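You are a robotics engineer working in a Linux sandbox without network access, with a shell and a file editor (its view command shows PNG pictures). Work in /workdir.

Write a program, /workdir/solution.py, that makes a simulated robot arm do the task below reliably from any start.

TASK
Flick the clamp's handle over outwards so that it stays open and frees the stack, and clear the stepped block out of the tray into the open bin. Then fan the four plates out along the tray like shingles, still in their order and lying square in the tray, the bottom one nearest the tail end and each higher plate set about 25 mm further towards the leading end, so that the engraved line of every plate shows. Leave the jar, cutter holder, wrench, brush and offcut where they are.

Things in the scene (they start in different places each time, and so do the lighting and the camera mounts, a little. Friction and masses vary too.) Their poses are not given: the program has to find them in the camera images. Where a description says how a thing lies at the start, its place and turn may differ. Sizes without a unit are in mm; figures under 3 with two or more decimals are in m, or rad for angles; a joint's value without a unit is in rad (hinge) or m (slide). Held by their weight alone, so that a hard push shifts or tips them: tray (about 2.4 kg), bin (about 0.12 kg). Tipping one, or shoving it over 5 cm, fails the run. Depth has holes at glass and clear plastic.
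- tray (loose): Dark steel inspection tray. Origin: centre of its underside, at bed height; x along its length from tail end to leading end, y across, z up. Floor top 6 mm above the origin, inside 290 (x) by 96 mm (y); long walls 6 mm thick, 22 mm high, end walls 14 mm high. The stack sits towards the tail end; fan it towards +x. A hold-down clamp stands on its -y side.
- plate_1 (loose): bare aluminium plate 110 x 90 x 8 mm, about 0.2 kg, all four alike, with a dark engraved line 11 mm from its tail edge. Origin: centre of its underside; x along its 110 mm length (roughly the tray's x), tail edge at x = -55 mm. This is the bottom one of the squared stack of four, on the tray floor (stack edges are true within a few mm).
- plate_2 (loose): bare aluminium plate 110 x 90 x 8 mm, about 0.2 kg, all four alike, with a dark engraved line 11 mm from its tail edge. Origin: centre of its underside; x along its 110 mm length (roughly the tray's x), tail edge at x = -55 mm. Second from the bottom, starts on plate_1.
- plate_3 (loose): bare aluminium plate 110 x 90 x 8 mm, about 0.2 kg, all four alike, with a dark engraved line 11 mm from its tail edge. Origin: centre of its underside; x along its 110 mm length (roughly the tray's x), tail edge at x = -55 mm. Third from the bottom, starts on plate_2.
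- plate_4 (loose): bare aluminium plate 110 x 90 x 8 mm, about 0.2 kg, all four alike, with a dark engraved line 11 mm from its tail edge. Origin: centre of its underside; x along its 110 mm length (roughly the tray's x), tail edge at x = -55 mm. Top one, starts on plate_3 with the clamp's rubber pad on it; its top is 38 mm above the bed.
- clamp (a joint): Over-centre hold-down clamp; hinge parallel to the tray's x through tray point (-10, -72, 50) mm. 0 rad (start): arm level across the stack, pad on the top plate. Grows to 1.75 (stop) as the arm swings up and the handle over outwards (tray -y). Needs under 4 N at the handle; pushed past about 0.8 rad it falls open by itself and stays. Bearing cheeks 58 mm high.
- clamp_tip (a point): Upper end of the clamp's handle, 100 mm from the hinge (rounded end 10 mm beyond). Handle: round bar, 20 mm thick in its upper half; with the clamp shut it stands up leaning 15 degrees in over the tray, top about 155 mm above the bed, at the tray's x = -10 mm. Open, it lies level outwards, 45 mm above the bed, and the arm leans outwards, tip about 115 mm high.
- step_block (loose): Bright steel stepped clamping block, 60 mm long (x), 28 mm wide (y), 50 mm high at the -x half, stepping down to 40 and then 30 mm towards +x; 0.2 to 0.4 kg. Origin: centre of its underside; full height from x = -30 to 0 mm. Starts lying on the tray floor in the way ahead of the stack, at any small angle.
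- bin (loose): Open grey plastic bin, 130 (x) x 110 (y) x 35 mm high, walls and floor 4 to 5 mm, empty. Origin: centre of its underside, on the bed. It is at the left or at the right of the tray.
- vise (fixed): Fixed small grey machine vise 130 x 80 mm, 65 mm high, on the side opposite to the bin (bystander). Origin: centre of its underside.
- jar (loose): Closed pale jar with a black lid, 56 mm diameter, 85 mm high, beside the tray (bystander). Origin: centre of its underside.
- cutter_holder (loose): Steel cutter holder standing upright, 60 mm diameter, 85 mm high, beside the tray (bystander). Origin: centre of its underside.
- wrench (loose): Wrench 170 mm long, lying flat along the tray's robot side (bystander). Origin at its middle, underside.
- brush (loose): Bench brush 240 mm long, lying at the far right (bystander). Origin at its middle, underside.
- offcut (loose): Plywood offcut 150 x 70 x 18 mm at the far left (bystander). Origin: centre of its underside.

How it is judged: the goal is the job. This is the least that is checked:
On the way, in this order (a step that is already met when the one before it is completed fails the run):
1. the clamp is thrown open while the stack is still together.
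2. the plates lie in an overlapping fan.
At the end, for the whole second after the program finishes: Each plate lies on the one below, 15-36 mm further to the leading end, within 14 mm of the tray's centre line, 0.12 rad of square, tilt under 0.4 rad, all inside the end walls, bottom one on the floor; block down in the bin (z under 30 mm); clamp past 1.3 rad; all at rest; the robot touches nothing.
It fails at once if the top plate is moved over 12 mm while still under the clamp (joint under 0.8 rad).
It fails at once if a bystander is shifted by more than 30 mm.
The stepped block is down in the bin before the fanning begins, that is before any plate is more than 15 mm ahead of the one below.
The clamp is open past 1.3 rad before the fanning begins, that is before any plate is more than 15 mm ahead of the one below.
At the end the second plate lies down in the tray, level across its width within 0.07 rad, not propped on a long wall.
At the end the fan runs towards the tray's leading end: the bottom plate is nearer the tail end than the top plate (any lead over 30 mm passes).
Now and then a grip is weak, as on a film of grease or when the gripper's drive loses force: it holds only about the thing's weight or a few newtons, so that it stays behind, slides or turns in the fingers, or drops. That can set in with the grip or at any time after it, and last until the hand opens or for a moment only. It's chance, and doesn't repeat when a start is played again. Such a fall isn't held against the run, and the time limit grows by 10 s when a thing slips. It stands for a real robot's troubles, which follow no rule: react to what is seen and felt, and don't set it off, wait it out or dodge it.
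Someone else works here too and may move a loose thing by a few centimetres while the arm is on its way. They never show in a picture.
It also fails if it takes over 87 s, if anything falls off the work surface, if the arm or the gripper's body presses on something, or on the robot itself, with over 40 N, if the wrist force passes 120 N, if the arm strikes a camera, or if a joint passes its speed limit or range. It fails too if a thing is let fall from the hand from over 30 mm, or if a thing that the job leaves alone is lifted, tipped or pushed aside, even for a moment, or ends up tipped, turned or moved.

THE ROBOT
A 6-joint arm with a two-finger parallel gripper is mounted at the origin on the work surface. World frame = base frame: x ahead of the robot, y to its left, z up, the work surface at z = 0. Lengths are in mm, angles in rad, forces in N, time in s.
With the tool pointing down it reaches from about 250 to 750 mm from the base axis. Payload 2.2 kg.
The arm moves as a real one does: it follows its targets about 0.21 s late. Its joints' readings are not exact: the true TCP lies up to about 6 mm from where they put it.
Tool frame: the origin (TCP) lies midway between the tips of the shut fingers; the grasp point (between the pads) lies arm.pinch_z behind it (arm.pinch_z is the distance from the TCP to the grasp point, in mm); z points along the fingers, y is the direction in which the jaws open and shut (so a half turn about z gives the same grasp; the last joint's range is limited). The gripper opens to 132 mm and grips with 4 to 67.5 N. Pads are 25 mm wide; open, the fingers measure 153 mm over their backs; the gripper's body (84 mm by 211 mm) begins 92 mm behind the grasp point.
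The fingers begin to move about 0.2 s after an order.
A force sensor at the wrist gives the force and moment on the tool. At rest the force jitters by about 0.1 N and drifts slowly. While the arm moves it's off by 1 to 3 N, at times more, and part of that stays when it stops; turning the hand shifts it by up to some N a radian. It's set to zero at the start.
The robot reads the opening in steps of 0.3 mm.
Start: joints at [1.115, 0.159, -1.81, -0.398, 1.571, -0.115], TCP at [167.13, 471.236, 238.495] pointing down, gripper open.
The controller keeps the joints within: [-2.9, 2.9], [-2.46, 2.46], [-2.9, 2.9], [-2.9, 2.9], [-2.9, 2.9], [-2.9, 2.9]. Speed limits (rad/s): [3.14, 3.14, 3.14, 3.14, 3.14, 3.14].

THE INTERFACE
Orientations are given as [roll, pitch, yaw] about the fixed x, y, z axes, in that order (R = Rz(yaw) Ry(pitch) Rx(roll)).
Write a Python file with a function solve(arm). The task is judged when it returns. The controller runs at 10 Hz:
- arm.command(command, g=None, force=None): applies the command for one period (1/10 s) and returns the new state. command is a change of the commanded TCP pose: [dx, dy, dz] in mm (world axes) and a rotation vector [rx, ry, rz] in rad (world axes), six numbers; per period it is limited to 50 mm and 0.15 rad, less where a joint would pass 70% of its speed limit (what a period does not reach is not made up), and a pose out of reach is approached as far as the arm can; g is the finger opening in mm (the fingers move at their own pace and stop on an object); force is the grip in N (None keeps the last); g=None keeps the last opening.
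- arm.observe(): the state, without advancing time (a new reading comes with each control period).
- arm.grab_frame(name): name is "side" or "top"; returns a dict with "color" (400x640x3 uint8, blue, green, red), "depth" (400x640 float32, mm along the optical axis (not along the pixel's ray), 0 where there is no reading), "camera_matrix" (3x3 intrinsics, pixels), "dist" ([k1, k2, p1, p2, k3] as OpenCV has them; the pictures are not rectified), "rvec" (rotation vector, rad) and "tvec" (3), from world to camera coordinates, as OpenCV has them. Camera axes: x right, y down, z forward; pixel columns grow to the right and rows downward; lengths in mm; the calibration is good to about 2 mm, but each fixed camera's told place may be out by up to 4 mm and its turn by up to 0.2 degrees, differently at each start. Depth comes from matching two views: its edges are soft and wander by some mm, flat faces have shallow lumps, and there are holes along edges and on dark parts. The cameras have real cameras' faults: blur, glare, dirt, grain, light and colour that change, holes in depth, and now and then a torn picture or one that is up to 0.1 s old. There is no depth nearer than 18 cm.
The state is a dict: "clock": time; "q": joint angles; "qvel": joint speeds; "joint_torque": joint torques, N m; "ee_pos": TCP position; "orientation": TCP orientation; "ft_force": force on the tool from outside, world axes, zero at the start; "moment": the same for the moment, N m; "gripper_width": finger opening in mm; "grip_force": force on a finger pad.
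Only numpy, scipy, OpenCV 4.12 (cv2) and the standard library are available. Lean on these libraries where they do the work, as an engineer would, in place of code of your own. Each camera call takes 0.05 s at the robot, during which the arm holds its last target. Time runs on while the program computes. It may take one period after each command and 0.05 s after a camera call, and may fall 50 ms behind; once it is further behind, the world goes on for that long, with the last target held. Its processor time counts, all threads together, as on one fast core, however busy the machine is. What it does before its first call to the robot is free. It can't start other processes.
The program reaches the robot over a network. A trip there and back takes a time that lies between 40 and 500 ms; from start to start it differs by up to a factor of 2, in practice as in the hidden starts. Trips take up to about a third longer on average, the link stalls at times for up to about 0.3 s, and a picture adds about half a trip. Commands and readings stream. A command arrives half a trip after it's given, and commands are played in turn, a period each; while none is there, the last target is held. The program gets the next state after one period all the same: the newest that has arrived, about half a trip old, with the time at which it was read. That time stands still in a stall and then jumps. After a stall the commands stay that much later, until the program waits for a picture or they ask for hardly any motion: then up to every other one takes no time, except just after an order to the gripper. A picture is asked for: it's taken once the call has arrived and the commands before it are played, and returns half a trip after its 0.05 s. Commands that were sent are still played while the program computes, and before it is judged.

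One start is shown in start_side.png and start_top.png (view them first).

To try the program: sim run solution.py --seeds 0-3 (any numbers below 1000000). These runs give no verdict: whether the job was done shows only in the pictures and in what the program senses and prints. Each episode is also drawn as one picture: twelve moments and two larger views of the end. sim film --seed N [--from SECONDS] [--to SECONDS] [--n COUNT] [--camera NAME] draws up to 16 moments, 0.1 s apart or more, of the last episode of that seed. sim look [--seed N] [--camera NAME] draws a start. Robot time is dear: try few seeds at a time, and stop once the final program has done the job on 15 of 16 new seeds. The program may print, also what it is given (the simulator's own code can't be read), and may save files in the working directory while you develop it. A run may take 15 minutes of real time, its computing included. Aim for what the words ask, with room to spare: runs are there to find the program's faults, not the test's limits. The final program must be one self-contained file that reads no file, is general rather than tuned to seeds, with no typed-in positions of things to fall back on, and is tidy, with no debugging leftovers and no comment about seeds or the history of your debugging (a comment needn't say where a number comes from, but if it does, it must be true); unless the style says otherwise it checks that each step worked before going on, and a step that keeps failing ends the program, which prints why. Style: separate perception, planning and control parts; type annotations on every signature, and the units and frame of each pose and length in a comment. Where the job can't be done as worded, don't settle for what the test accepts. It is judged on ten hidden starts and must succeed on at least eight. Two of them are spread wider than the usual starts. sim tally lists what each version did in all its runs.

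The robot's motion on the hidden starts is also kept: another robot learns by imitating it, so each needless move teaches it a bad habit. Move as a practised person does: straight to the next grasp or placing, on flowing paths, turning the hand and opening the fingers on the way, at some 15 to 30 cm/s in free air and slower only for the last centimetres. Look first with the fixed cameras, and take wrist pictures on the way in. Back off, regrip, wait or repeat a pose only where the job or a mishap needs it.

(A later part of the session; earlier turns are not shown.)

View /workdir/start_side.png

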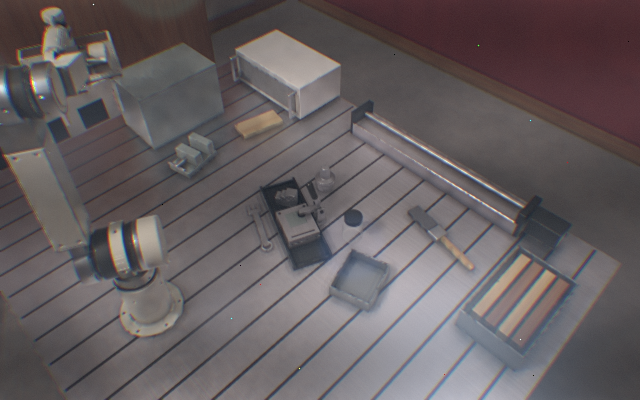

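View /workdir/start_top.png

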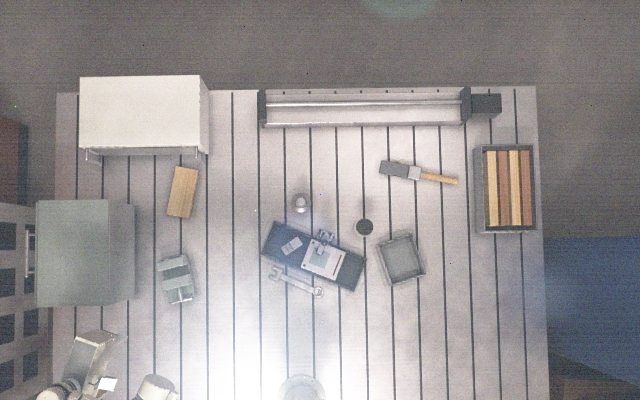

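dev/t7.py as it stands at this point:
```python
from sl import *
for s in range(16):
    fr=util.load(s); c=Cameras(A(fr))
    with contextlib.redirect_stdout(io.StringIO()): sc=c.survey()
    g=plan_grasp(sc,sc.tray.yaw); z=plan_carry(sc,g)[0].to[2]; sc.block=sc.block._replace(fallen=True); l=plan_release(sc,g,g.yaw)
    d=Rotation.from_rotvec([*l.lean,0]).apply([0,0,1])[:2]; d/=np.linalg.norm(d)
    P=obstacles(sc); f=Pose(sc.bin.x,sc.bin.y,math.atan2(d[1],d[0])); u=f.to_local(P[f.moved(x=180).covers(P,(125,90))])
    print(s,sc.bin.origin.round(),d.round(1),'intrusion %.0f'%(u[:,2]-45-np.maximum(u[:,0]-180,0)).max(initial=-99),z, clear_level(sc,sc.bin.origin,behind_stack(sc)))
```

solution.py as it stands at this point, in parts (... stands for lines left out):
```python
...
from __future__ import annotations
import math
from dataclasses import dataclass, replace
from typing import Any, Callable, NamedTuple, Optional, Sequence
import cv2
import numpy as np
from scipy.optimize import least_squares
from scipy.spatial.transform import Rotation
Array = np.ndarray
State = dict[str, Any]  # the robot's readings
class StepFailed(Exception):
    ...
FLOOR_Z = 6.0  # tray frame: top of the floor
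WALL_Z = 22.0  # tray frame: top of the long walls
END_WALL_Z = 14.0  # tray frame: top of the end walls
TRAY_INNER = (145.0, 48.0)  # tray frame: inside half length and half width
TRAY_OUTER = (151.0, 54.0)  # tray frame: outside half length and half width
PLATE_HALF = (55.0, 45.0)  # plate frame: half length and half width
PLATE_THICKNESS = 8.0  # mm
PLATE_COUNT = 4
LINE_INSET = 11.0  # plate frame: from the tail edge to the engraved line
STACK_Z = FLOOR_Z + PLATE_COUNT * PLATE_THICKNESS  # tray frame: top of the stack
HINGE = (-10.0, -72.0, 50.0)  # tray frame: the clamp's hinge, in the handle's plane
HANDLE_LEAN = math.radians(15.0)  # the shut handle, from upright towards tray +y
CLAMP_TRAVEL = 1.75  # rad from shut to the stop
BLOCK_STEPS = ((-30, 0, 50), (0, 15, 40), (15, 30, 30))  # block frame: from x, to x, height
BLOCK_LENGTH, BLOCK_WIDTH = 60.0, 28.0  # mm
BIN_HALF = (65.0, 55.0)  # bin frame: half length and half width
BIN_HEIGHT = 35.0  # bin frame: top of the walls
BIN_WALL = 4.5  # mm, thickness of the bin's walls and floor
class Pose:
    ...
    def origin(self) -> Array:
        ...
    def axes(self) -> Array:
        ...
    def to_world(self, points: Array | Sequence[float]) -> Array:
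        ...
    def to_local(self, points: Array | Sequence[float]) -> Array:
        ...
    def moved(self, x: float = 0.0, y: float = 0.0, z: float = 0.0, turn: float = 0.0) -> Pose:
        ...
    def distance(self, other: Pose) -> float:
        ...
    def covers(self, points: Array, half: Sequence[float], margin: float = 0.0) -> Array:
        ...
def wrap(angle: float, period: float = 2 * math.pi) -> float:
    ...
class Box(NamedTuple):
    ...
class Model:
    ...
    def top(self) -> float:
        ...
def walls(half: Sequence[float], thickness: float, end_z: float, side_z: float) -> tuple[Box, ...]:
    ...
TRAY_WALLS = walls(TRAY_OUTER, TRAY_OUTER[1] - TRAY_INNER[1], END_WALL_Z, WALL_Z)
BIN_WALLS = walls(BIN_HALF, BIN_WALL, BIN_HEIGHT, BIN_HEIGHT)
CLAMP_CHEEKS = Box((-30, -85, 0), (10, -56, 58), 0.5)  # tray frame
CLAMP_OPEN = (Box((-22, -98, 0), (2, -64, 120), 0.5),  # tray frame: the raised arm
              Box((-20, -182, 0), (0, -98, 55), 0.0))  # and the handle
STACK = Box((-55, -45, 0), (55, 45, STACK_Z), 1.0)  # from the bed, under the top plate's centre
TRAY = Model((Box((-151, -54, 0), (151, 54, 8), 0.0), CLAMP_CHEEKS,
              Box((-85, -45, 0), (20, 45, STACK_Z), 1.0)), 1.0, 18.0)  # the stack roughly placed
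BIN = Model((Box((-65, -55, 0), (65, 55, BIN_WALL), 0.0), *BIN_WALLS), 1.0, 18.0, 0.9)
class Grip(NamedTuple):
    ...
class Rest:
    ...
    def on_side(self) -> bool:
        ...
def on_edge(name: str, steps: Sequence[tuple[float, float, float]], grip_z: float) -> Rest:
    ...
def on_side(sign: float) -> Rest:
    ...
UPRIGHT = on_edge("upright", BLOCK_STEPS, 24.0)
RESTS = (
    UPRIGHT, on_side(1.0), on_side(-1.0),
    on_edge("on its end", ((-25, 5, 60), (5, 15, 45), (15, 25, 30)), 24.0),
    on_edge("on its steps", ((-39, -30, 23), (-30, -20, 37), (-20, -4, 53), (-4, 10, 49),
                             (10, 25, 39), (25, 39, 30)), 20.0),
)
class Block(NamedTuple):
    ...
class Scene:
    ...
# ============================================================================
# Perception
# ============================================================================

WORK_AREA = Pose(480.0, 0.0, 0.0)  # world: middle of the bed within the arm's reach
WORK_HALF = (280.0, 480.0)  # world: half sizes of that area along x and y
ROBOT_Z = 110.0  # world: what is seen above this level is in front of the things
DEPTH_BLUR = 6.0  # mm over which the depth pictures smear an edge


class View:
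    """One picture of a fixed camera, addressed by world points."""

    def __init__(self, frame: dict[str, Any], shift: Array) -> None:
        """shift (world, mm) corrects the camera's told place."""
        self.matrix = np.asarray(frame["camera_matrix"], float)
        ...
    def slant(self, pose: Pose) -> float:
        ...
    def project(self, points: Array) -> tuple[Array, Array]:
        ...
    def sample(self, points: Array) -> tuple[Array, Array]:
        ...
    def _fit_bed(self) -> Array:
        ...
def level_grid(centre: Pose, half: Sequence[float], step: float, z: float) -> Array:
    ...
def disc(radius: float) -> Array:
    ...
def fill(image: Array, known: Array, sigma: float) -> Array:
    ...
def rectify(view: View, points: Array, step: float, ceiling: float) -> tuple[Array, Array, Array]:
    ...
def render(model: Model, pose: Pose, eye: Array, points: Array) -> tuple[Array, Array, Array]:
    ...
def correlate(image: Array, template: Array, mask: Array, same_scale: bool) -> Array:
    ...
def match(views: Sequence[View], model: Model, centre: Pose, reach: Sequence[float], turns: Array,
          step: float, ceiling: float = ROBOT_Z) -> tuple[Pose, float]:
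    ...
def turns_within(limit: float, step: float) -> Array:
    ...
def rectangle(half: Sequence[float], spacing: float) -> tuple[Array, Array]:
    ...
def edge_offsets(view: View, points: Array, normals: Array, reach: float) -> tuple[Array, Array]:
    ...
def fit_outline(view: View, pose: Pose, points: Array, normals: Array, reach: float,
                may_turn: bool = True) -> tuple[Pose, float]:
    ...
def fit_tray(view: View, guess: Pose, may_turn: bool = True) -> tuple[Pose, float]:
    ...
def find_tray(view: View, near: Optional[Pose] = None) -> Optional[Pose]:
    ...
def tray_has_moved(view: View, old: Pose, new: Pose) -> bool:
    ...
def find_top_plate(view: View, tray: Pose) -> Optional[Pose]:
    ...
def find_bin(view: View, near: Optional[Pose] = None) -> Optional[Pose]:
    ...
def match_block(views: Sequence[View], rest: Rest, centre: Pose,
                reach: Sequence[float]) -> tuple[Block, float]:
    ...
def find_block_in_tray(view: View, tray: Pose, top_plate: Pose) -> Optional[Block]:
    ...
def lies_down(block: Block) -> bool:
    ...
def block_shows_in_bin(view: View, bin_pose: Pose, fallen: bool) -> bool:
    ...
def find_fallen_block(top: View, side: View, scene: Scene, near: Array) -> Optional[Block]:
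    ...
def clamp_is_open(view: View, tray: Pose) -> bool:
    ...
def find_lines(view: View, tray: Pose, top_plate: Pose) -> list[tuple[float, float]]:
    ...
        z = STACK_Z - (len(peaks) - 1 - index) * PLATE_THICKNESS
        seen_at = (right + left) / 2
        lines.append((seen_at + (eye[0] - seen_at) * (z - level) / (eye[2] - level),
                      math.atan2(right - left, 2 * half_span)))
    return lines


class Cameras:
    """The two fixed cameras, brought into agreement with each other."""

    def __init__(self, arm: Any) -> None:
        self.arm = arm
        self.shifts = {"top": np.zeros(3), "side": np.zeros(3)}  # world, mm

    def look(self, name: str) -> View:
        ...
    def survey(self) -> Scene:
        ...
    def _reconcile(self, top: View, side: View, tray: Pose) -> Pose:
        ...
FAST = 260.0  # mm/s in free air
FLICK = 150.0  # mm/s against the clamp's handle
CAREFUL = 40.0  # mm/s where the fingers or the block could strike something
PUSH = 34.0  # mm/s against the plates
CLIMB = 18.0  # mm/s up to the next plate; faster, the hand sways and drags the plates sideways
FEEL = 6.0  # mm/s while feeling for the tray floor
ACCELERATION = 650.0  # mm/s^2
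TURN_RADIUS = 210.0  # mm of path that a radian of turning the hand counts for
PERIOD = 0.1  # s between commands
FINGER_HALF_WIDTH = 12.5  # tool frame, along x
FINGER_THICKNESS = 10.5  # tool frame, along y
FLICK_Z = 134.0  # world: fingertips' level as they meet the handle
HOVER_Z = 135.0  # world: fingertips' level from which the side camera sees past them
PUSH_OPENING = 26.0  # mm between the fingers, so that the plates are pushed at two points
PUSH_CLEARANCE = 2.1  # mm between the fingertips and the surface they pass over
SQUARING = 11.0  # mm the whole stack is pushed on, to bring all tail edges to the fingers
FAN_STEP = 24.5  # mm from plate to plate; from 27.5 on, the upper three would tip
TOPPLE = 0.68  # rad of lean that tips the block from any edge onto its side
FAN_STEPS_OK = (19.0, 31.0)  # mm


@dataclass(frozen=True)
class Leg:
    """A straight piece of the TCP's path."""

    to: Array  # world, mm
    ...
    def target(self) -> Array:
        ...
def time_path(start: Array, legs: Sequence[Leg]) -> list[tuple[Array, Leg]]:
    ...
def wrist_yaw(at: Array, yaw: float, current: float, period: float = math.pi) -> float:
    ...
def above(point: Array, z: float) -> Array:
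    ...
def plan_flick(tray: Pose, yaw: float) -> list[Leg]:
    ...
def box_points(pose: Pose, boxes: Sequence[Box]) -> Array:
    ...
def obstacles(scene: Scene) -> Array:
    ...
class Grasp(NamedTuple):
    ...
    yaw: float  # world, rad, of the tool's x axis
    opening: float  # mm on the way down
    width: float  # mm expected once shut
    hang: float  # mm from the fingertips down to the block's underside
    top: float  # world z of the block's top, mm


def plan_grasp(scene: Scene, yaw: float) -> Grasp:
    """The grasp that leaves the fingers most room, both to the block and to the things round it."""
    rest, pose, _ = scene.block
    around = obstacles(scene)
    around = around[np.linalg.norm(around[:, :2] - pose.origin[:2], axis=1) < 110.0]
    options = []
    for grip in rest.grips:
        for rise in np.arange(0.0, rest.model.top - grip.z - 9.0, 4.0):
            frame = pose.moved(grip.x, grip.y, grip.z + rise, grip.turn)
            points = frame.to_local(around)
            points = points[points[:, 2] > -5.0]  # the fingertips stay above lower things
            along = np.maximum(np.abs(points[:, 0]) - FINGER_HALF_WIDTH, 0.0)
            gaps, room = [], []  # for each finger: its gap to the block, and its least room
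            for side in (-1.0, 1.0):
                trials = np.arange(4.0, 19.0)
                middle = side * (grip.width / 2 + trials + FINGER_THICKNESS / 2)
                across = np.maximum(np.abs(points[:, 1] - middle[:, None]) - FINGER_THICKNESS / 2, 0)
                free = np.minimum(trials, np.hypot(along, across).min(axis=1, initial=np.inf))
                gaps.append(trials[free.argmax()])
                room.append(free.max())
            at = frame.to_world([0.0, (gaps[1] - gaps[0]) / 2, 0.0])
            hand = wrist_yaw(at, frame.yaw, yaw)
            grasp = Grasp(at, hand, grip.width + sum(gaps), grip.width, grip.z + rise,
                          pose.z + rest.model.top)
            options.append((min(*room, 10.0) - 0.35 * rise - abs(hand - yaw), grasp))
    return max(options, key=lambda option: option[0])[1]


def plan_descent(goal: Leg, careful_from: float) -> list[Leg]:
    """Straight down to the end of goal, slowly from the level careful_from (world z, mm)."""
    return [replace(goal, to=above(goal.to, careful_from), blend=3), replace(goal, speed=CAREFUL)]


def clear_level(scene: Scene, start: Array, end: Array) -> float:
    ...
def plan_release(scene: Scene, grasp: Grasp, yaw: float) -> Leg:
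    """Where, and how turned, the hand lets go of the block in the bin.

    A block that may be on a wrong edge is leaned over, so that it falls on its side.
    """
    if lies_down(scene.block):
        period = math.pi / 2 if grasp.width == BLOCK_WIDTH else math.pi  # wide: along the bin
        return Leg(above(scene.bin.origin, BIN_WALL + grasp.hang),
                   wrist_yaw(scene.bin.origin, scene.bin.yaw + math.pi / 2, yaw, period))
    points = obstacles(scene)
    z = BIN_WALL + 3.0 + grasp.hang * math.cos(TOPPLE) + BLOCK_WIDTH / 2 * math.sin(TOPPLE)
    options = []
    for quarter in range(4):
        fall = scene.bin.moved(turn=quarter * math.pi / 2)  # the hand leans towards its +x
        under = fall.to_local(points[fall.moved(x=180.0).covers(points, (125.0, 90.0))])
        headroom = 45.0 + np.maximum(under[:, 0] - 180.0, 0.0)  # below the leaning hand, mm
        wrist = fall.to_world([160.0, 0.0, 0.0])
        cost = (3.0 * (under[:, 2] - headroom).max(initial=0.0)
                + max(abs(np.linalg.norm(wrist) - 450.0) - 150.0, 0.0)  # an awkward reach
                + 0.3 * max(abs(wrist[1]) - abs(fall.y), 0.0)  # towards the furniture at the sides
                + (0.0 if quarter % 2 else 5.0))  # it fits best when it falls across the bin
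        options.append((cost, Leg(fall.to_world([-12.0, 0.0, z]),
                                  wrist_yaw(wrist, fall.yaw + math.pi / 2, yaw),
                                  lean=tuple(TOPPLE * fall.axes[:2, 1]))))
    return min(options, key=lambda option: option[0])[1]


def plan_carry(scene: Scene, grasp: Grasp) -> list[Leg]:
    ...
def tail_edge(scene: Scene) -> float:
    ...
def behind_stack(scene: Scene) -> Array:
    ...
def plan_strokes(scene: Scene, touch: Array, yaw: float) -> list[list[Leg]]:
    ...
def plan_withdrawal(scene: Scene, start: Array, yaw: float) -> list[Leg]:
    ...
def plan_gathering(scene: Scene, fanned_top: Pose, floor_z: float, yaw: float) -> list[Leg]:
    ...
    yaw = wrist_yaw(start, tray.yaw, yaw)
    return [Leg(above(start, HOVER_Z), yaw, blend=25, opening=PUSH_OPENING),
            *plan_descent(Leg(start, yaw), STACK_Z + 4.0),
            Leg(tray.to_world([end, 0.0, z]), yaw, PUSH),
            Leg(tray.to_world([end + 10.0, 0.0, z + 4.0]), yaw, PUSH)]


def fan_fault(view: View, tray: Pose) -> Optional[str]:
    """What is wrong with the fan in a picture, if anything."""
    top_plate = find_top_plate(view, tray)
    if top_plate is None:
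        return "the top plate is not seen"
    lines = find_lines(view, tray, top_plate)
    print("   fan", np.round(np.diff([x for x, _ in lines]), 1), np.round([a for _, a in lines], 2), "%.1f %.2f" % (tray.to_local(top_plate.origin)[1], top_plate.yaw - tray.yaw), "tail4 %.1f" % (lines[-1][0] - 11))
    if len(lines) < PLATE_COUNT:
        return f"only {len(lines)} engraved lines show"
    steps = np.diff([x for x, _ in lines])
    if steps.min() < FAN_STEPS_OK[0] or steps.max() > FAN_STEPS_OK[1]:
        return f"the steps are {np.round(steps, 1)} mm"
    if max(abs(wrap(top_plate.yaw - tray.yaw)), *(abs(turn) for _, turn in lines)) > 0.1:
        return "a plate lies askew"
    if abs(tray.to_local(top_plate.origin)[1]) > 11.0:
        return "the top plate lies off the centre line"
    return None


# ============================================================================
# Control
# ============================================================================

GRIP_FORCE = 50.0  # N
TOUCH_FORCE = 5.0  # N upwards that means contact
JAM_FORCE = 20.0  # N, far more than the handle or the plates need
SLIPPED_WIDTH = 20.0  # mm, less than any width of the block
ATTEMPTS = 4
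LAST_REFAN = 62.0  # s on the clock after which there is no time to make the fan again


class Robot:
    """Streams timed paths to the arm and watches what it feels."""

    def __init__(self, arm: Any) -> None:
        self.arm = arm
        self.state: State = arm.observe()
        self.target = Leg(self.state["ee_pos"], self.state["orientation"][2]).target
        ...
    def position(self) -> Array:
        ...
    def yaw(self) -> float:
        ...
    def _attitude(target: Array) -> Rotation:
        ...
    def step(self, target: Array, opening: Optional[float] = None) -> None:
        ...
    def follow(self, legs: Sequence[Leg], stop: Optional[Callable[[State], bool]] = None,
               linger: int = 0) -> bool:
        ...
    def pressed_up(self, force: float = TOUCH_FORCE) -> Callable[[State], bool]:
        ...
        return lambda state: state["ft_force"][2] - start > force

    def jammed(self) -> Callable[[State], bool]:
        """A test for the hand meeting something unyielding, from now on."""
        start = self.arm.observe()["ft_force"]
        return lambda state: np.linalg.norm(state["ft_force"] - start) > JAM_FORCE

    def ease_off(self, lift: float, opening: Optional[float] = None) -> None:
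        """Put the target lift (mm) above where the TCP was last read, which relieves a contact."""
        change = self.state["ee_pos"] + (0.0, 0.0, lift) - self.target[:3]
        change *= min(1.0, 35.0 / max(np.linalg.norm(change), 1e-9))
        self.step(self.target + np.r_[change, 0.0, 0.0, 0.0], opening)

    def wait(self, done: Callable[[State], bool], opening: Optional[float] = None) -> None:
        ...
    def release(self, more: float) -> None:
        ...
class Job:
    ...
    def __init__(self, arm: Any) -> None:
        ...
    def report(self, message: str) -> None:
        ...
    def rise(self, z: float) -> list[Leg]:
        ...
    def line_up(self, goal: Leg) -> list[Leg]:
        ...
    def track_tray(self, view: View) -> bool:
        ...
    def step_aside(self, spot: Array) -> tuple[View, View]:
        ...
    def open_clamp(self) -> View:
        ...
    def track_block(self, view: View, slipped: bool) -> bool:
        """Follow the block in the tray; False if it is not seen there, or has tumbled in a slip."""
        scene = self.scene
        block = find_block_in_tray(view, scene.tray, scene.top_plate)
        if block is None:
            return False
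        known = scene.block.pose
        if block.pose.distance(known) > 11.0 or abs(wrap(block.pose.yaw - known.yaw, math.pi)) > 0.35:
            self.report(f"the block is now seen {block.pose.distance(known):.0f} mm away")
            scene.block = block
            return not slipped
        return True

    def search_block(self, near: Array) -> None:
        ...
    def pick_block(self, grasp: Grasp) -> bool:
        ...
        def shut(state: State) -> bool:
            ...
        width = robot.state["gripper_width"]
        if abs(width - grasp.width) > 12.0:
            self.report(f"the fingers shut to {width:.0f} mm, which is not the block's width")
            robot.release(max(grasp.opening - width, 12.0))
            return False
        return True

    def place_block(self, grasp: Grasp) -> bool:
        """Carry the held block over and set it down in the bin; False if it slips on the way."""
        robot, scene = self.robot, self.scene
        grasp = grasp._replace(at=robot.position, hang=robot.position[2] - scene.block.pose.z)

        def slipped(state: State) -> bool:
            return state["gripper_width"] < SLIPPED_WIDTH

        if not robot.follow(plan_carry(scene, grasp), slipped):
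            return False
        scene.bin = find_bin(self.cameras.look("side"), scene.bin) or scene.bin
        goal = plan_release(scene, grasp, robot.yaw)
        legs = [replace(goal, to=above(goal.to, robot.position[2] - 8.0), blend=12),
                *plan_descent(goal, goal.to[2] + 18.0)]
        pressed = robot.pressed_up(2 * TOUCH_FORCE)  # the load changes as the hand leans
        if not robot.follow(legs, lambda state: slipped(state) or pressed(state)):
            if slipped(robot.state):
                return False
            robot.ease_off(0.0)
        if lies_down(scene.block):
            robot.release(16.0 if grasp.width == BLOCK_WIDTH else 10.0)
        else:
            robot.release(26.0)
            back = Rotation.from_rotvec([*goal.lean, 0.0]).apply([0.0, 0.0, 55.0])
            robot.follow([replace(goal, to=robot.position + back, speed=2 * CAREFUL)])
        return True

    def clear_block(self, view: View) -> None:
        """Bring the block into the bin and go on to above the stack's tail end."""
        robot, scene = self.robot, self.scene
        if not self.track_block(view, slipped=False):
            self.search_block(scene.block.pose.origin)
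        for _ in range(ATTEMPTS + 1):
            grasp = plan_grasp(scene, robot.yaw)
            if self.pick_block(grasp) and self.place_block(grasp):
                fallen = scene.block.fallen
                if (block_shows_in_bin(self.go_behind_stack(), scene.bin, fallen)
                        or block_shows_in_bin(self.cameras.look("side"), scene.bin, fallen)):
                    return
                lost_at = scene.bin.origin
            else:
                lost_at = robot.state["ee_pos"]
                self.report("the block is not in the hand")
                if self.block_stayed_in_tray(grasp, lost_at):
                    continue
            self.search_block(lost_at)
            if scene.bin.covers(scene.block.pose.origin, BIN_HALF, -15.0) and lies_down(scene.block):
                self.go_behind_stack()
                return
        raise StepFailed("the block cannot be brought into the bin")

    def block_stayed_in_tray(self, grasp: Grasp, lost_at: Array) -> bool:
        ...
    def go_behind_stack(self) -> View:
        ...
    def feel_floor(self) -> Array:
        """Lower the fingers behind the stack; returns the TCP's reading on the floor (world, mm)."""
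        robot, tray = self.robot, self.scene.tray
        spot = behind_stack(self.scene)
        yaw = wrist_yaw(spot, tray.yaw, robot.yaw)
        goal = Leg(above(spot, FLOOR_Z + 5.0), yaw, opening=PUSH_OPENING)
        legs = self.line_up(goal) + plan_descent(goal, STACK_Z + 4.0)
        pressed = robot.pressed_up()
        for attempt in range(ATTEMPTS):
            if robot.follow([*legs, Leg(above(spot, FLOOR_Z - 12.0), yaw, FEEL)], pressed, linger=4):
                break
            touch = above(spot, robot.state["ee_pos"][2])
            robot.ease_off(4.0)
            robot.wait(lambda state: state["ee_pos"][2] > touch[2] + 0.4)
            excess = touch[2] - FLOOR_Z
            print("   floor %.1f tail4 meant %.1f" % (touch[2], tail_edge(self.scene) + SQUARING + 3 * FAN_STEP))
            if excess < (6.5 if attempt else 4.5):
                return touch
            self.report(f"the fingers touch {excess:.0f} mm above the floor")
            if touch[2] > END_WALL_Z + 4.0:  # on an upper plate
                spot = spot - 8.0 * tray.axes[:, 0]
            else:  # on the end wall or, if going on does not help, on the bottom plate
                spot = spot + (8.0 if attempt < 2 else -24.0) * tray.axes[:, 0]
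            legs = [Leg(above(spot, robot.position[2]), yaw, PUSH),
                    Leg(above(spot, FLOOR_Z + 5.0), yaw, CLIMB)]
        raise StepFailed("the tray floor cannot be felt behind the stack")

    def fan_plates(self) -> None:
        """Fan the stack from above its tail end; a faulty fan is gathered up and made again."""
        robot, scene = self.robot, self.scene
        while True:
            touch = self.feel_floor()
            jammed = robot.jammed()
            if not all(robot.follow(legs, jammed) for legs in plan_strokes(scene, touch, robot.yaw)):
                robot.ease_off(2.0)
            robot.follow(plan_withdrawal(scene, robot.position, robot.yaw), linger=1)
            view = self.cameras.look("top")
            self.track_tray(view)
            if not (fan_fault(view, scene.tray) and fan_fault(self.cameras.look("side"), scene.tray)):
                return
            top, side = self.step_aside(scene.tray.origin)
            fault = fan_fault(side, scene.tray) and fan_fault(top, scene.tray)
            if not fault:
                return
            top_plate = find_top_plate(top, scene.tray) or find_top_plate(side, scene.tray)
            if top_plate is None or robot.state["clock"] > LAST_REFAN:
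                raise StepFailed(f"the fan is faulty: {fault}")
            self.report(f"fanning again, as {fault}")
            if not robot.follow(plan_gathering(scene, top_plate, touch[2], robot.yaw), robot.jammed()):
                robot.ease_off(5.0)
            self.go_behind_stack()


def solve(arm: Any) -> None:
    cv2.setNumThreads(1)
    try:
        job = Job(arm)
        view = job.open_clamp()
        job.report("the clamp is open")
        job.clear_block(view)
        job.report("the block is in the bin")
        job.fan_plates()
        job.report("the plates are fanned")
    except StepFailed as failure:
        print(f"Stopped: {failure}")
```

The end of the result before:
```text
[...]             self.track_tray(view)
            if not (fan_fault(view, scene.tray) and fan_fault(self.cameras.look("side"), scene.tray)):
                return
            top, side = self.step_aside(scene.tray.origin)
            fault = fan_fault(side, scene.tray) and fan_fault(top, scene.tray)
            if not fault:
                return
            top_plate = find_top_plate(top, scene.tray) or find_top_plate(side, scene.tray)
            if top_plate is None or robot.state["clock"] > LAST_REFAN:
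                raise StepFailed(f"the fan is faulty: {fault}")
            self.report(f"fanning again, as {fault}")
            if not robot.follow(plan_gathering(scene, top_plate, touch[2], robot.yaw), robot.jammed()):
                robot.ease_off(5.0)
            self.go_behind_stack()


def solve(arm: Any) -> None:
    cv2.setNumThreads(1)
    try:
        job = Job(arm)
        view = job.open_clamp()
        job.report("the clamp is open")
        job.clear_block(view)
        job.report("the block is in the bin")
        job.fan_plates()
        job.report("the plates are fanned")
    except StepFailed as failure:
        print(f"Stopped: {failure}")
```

```bash
cd /workdir; python3 - <<'E'
import re
s=open('solution.py').read()
def rep(a,b):
    global s
    assert s.count(a)==1,a
    s=s.replace(a,b)
def between(a,b,new):
    global s
    i=s.index(a); j=s.index(b,i) if b else len(s); s=s[:i]+new+s[j:]
s=re.sub(r'^ *print\("   .*\n','',s,flags=re.M)
rep("GRIP_FORCE = 50.0","GRIP_FORCE = 35.0")
rep("def ease_off(self, lift: float, opening: Optional[float] = None)","def ease_off(self, lift: float)")
rep("0.0, 0.0, 0.0], opening)","0.0, 0.0, 0.0])")
# fan inspection belongs to perception
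between("def fan_fault(","# =====",'')
rep('FAN_STEPS_OK = (19.0, 31.0)  # mm\n','')
rep("class Cameras:",'''class Fan(NamedTuple):
    """The fan as one picture shows it."""

    steps: Array  # mm from each engraved line to the next, along the tray
    fault: Optional[str]  # None if the fan is good


def inspect_fan(view: View, tray: Pose) -> Fan:
    """Measure the fan and tell what is wrong with it, if anything."""
    top_plate = find_top_plate(view, tray)
    if top_plate is None:
        return Fan(np.zeros(0), "the top plate is not seen")
    lines = find_lines(view, tray, top_plate)
    steps = np.diff([x for x, _ in lines]).round(1)
    if len(lines) < PLATE_COUNT:
        return Fan(steps, f"only {len(lines)} engraved lines show")
    if steps.min() < GOOD_STEPS[0] or steps.max() > GOOD_STEPS[1]:
        return Fan(steps, f"the steps are {steps} mm")
    if max(abs(wrap(top_plate.yaw - tray.yaw)), *(abs(turn) for _, turn in lines)) > 0.1:
        return Fan(steps, "a plate lies askew")
    if abs(tray.to_local(top_plate.origin)[1]) > 11.0:
        return Fan(steps, "the top plate lies off the centre line")
    return Fan(steps, None)


class Cameras:''')
rep("smear an edge\n","smear an edge\nGOOD_STEPS = (19.0, 31.0)  # mm from plate to plate in a fan that is left as it is\n")
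between("    def fan_plates(","def solve",'''    def check_fan(self) -> tuple[Fan, View]:
        """Inspect the fan. Glare can spoil a picture, so only a fault that shows in all counts."""
        view = self.cameras.look("top")
        self.track_tray(view)
        fan = inspect_fan(view, self.scene.tray)
        if fan.fault:
            fan = inspect_fan(self.cameras.look("side"), self.scene.tray)
        if fan.fault:
            view, side = self.step_aside(self.scene.tray.origin)
            fan = inspect_fan(side, self.scene.tray)
        if fan.fault:
            fan = inspect_fan(view, self.scene.tray)
        return fan, view

    def fan_plates(self) -> Fan:
        """Fan the stack from above its tail end; a faulty fan is gathered up and made again."""
        robot, scene = self.robot, self.scene
        while True:
            touch = self.feel_floor()
            jammed = robot.jammed()
            strokes = plan_strokes(scene, touch, robot.yaw)
            if not all(robot.follow(legs, jammed) for legs in strokes):
                robot.ease_off(2.0)
            robot.follow(plan_withdrawal(scene, robot.position, robot.yaw), linger=1)
            fan, view = self.check_fan()
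            if not fan.fault:
                return fan
            top_plate = find_top_plate(view, scene.tray)
            if top_plate is None or robot.state["clock"] > LAST_REFAN:
                raise StepFailed(f"the fan is faulty: {fan.fault}")
            self.report(f"fanning again, as {fan.fault}")
            gathering = plan_gathering(scene, top_plate, touch[2], robot.yaw)
            if not robot.follow(gathering, robot.jammed()):
                robot.ease_off(5.0)
            self.go_behind_stack()


''')
rep('''        job.fan_plates()
        job.report("the plates are fanned")''','''        fan = job.fan_plates()
        job.report(f"the plates are fanned in steps of {fan.steps} mm")''')
rep('''def solve(arm: Any) -> None:
''','''def solve(arm: Any) -> None:
    """Do the job, or print why a step of it cannot be done."""
''')
between("    def place_block(","        if lies_down(scene.block):\n            robot.release",'''    def lower_into_bin(self, grasp: Grasp) -> Optional[Leg]:
        """Look at the bin from above it and lower the block; the goal, or None after a slip."""
        robot, scene = self.robot, self.scene
        level = robot.position[2]  # world, mm
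        for _ in range(ATTEMPTS):
            scene.bin = find_bin(self.cameras.look("side"), scene.bin) or scene.bin
            goal = plan_release(scene, grasp, robot.yaw)
            legs = [replace(goal, to=above(goal.to, level - 8.0), blend=12),
                    *plan_descent(goal, goal.to[2] + 22.0)]
            pressed = robot.pressed_up(2 * TOUCH_FORCE)  # the load changes as the hand leans
            if robot.follow(legs, lambda state: hand_is_empty(state) or pressed(state)):
                return goal
            if hand_is_empty(robot.state):
                return None
            robot.ease_off(0.0)
            if robot.position[2] < goal.to[2] + 25.0:  # the block had slid down in the fingers
                return goal
            self.report("the block meets the bin's rim")
            level += 20.0
            robot.follow(self.rise(level))
        raise StepFailed("the block cannot be lowered into the bin")

    def place_block(self, grasp: Grasp) -> bool:
        """Carry the held block over and set it down in the bin; False if it slips on the way."""
        robot, scene = self.robot, self.scene
        grasp = grasp._replace(at=robot.position, hang=robot.position[2] - scene.block.pose.z)
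        if not robot.follow(plan_carry(scene, grasp), hand_is_empty):
            return False
        goal = self.lower_into_bin(grasp)
        if goal is None:
            return False
''')
rep("class Robot:",'''def hand_is_empty(state: State) -> bool:
    """Whether the gripping fingers have shut further than the block would let them."""
    return state["gripper_width"] < BLOCK_WIDTH - 8.0


class Robot:''')
rep("SLIPPED_WIDTH = 20.0  # mm, less than any width of the block\n","")
between("def plan_grasp(","def plan_descent",'''def finger_room(points: Array, width: float, side: float) -> tuple[float, float]:
    """The best gap (mm) between one finger and a block of this width, and its least room (mm).

    points are obstacles in the frame of the grip, z up from the fingertips; side is +-1 along y.
    """
    points = points[points[:, 2] > -5.0]  # the fingertips stay above lower things
    gaps = np.arange(4.0, 19.0)
    middles = side * (width / 2 + gaps + FINGER_THICKNESS / 2)
    along = np.maximum(np.abs(points[:, 0]) - FINGER_HALF_WIDTH, 0.0)
    across = np.maximum(np.abs(points[:, 1] - middles[:, None]) - FINGER_THICKNESS / 2, 0.0)
    room = np.minimum(gaps, np.hypot(along, across).min(axis=1, initial=np.inf))
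    return float(gaps[room.argmax()]), float(room.max())


def plan_grasp(scene: Scene, yaw: float) -> Grasp:
    """The grasp that leaves the hand most room, for little turning from a yaw (world, rad)."""
    rest, pose, _ = scene.block
    around = obstacles(scene)
    around = around[np.linalg.norm(around[:, :2] - pose.origin[:2], axis=1) < 140.0]
    options = []
    for grip in rest.grips:
        for rise in np.arange(0.0, rest.model.top - grip.z - 9.0, 4.0):
            frame = pose.moved(grip.x, grip.y, grip.z + rise, grip.turn)
            points = frame.to_local(around)
            gaps, rooms = zip(*(finger_room(points, grip.width, side) for side in (-1.0, 1.0)))
            headroom = BODY_Z - points[frame.covers(around, BODY_HALF, 5.0), 2].max(initial=0.0)
            at = frame.to_world([0.0, (gaps[1] - gaps[0]) / 2, 0.0])
            grasp = Grasp(at, wrist_yaw(at, frame.yaw, yaw), grip.width + sum(gaps), grip.width,
                          grip.z + rise, pose.z + rest.model.top)
            options.append((min(*rooms, headroom, 10.0) - 0.35 * rise - abs(grasp.yaw - yaw), grasp))
    return max(options, key=lambda option: option[0])[1]


''')
rep("FLICK_Z =","BODY_HALF = (42.0, 106.0)  # tool frame: half sizes of the gripper's body along x and y\nBODY_Z = 103.0  # mm from the fingertips back to the gripper's body\nFLICK_Z =")
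rep("""        known = scene.block.pose
        if block.pose.distance(known) > 11.0 or abs(wrap(block.pose.yaw - known.yaw, math.pi)) > 0.35:
            self.report(f"the block is now seen {block.pose.distance(known):.0f} mm away")
""","""        shift = block.pose.distance(scene.block.pose)
        if shift > 11.0 or abs(wrap(block.pose.yaw - scene.block.pose.yaw, math.pi)) > 0.35:
            self.report(f"the block is now seen {shift:.0f} mm away")
""")
rep("""            if scene.bin.covers(scene.block.pose.origin, BIN_HALF, -15.0) and lies_down(scene.block):
""","""            in_bin = scene.bin.covers(scene.block.pose.origin, BIN_HALF, -15.0)
            if in_bin and lies_down(scene.block):
""")
rep("""            if robot.follow([*legs, Leg(above(spot, FLOOR_Z - 12.0), yaw, FEEL)], pressed, linger=4):
""","""            legs.append(Leg(above(spot, FLOOR_Z - 12.0), yaw, FEEL))
            if robot.follow(legs, pressed, linger=4):
""")
rep("returns the TCP's reading on the floor (world, mm).","the TCP's reading on the floor (world, mm).")
rep("""            options.append((min(*rooms, headroom, 10.0) - 0.35 * rise - abs(grasp.yaw - yaw), grasp))
""","""            merit = min(*rooms, headroom, 10.0) - 0.35 * rise - abs(grasp.yaw - yaw)
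            options.append((merit, grasp))
""")
open('solution.py','w').write(s)
E
awk 'length>100{print FILENAME": "FNR}' solution.py; grep -n "print(" solution.py; wc -l solution.py; python3 -m pyflakes solution.py 2>&1 | head; cd dev; python3 t7.py | tail -3; cd ..; sim run solution.py --seeds 100-105
```

```text
994:        print(f"{self.robot.state['clock']:5.1f} s  {message}")
1277:        print(f"Stopped: {failure}")
1277 solution.py
13 [451. 267.   0.] [ 0.3 -0.9] intrusion -10 87.0 38.0
14 [388. 382.   0.] [ 0.2 -1. ] intrusion -10 87.0 38.0
15 [ 472. -270.    0.] [0.1 1. ] intrusion -10 90.0 38.0
seed 100: ran (28.16 s, 0.42 s of it while the program computed)
  peaks (forces smoothed over 0.04 s; joint_speed as a share of its limit): {'wrist_N': 26.53, 'joint_speed': 0.39}
  printed:
      6.3 s  the clamp is open
     15.9 s  the block is in the bin
     26.4 s  the plates are fanned in steps of [24.2 24.7 23.4] mm
seed 101: ran (26.44 s, 0.39 s of it while the program computed)
  peaks (forces smoothed over 0.04 s; joint_speed as a share of its limit): {'wrist_N': 25.81, 'joint_speed': 0.29}
  printed:
      5.3 s  the clamp is open
     14.3 s  the block is in the bin
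     24.7 s  the plates are fanned in steps of [24.6 24.3 23. ] mm
seed 102: ran (27.43 s, 0.42 s of it while the program computed)
  peaks (forces smoothed over 0.04 s; joint_speed as a share of its limit): {'wrist_N': 25.82, 'joint_speed': 0.4}; upsets: ['bin was moved 26 mm at 2.3 s']
  printed:
      5.8 s  the clamp is open
     15.0 s  the block is in the bin
     25.6 s  the plates are fanned in steps of [24.7 24.4 23.6] mm
seed 103: ran (28.68 s, 0.43 s of it while the program computed)
  peaks (forces smoothed over 0.04 s; joint_speed as a share of its limit): {'wrist_N': 28.17, 'joint_speed': 0.3}; upsets: ['bin was moved 18 mm at 1.9 s']
  printed:
      6.0 s  the clamp is open
     15.8 s  the block is in the bin
     26.9 s  the plates are fanned in steps of [24.6 24.1 23.1] mm
seed 104: ran (27.92 s, 0.42 s of it while the program computed)
  peaks (forces smoothed over 0.04 s; joint_speed as a share of its limit): {'wrist_N': 19.74, 'joint_speed': 0.23}
  printed:
      6.2 s  the clamp is open
     15.2 s  the block is in the bin
     26.1 s  the plates are fanned in steps of [25.  23.7 24. ] mm
seed 105: ran (27.08 s, 0.42 s of it while the program computed)
  peaks (forces smoothed over 0.04 s; joint_speed as a share of its limit): {'wrist_N': 22.89, 'joint_speed': 0.25}; upsets: ['bin was moved 29 mm at 9.8 s']
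  printed:
      5.1 s  the clamp is open
     14.6 s  the block is in the bin
     25.3 s  the plates are fanned in steps of [24.2 24.4 23.4] mm
seed 100 drawn, picture: /workdir/pics/film_80_100.png
seed 101 drawn, picture: /workdir/pics/film_80_101.png
seed 102 drawn, picture: /workdir/pics/film_80_102.png
seed 103 drawn, picture: /workdir/pics/film_80_103.png
seed 104 drawn, picture: /workdir/pics/film_80_104.png
seed 105 drawn, picture: /workdir/pics/film_80_105.png
6 run
```

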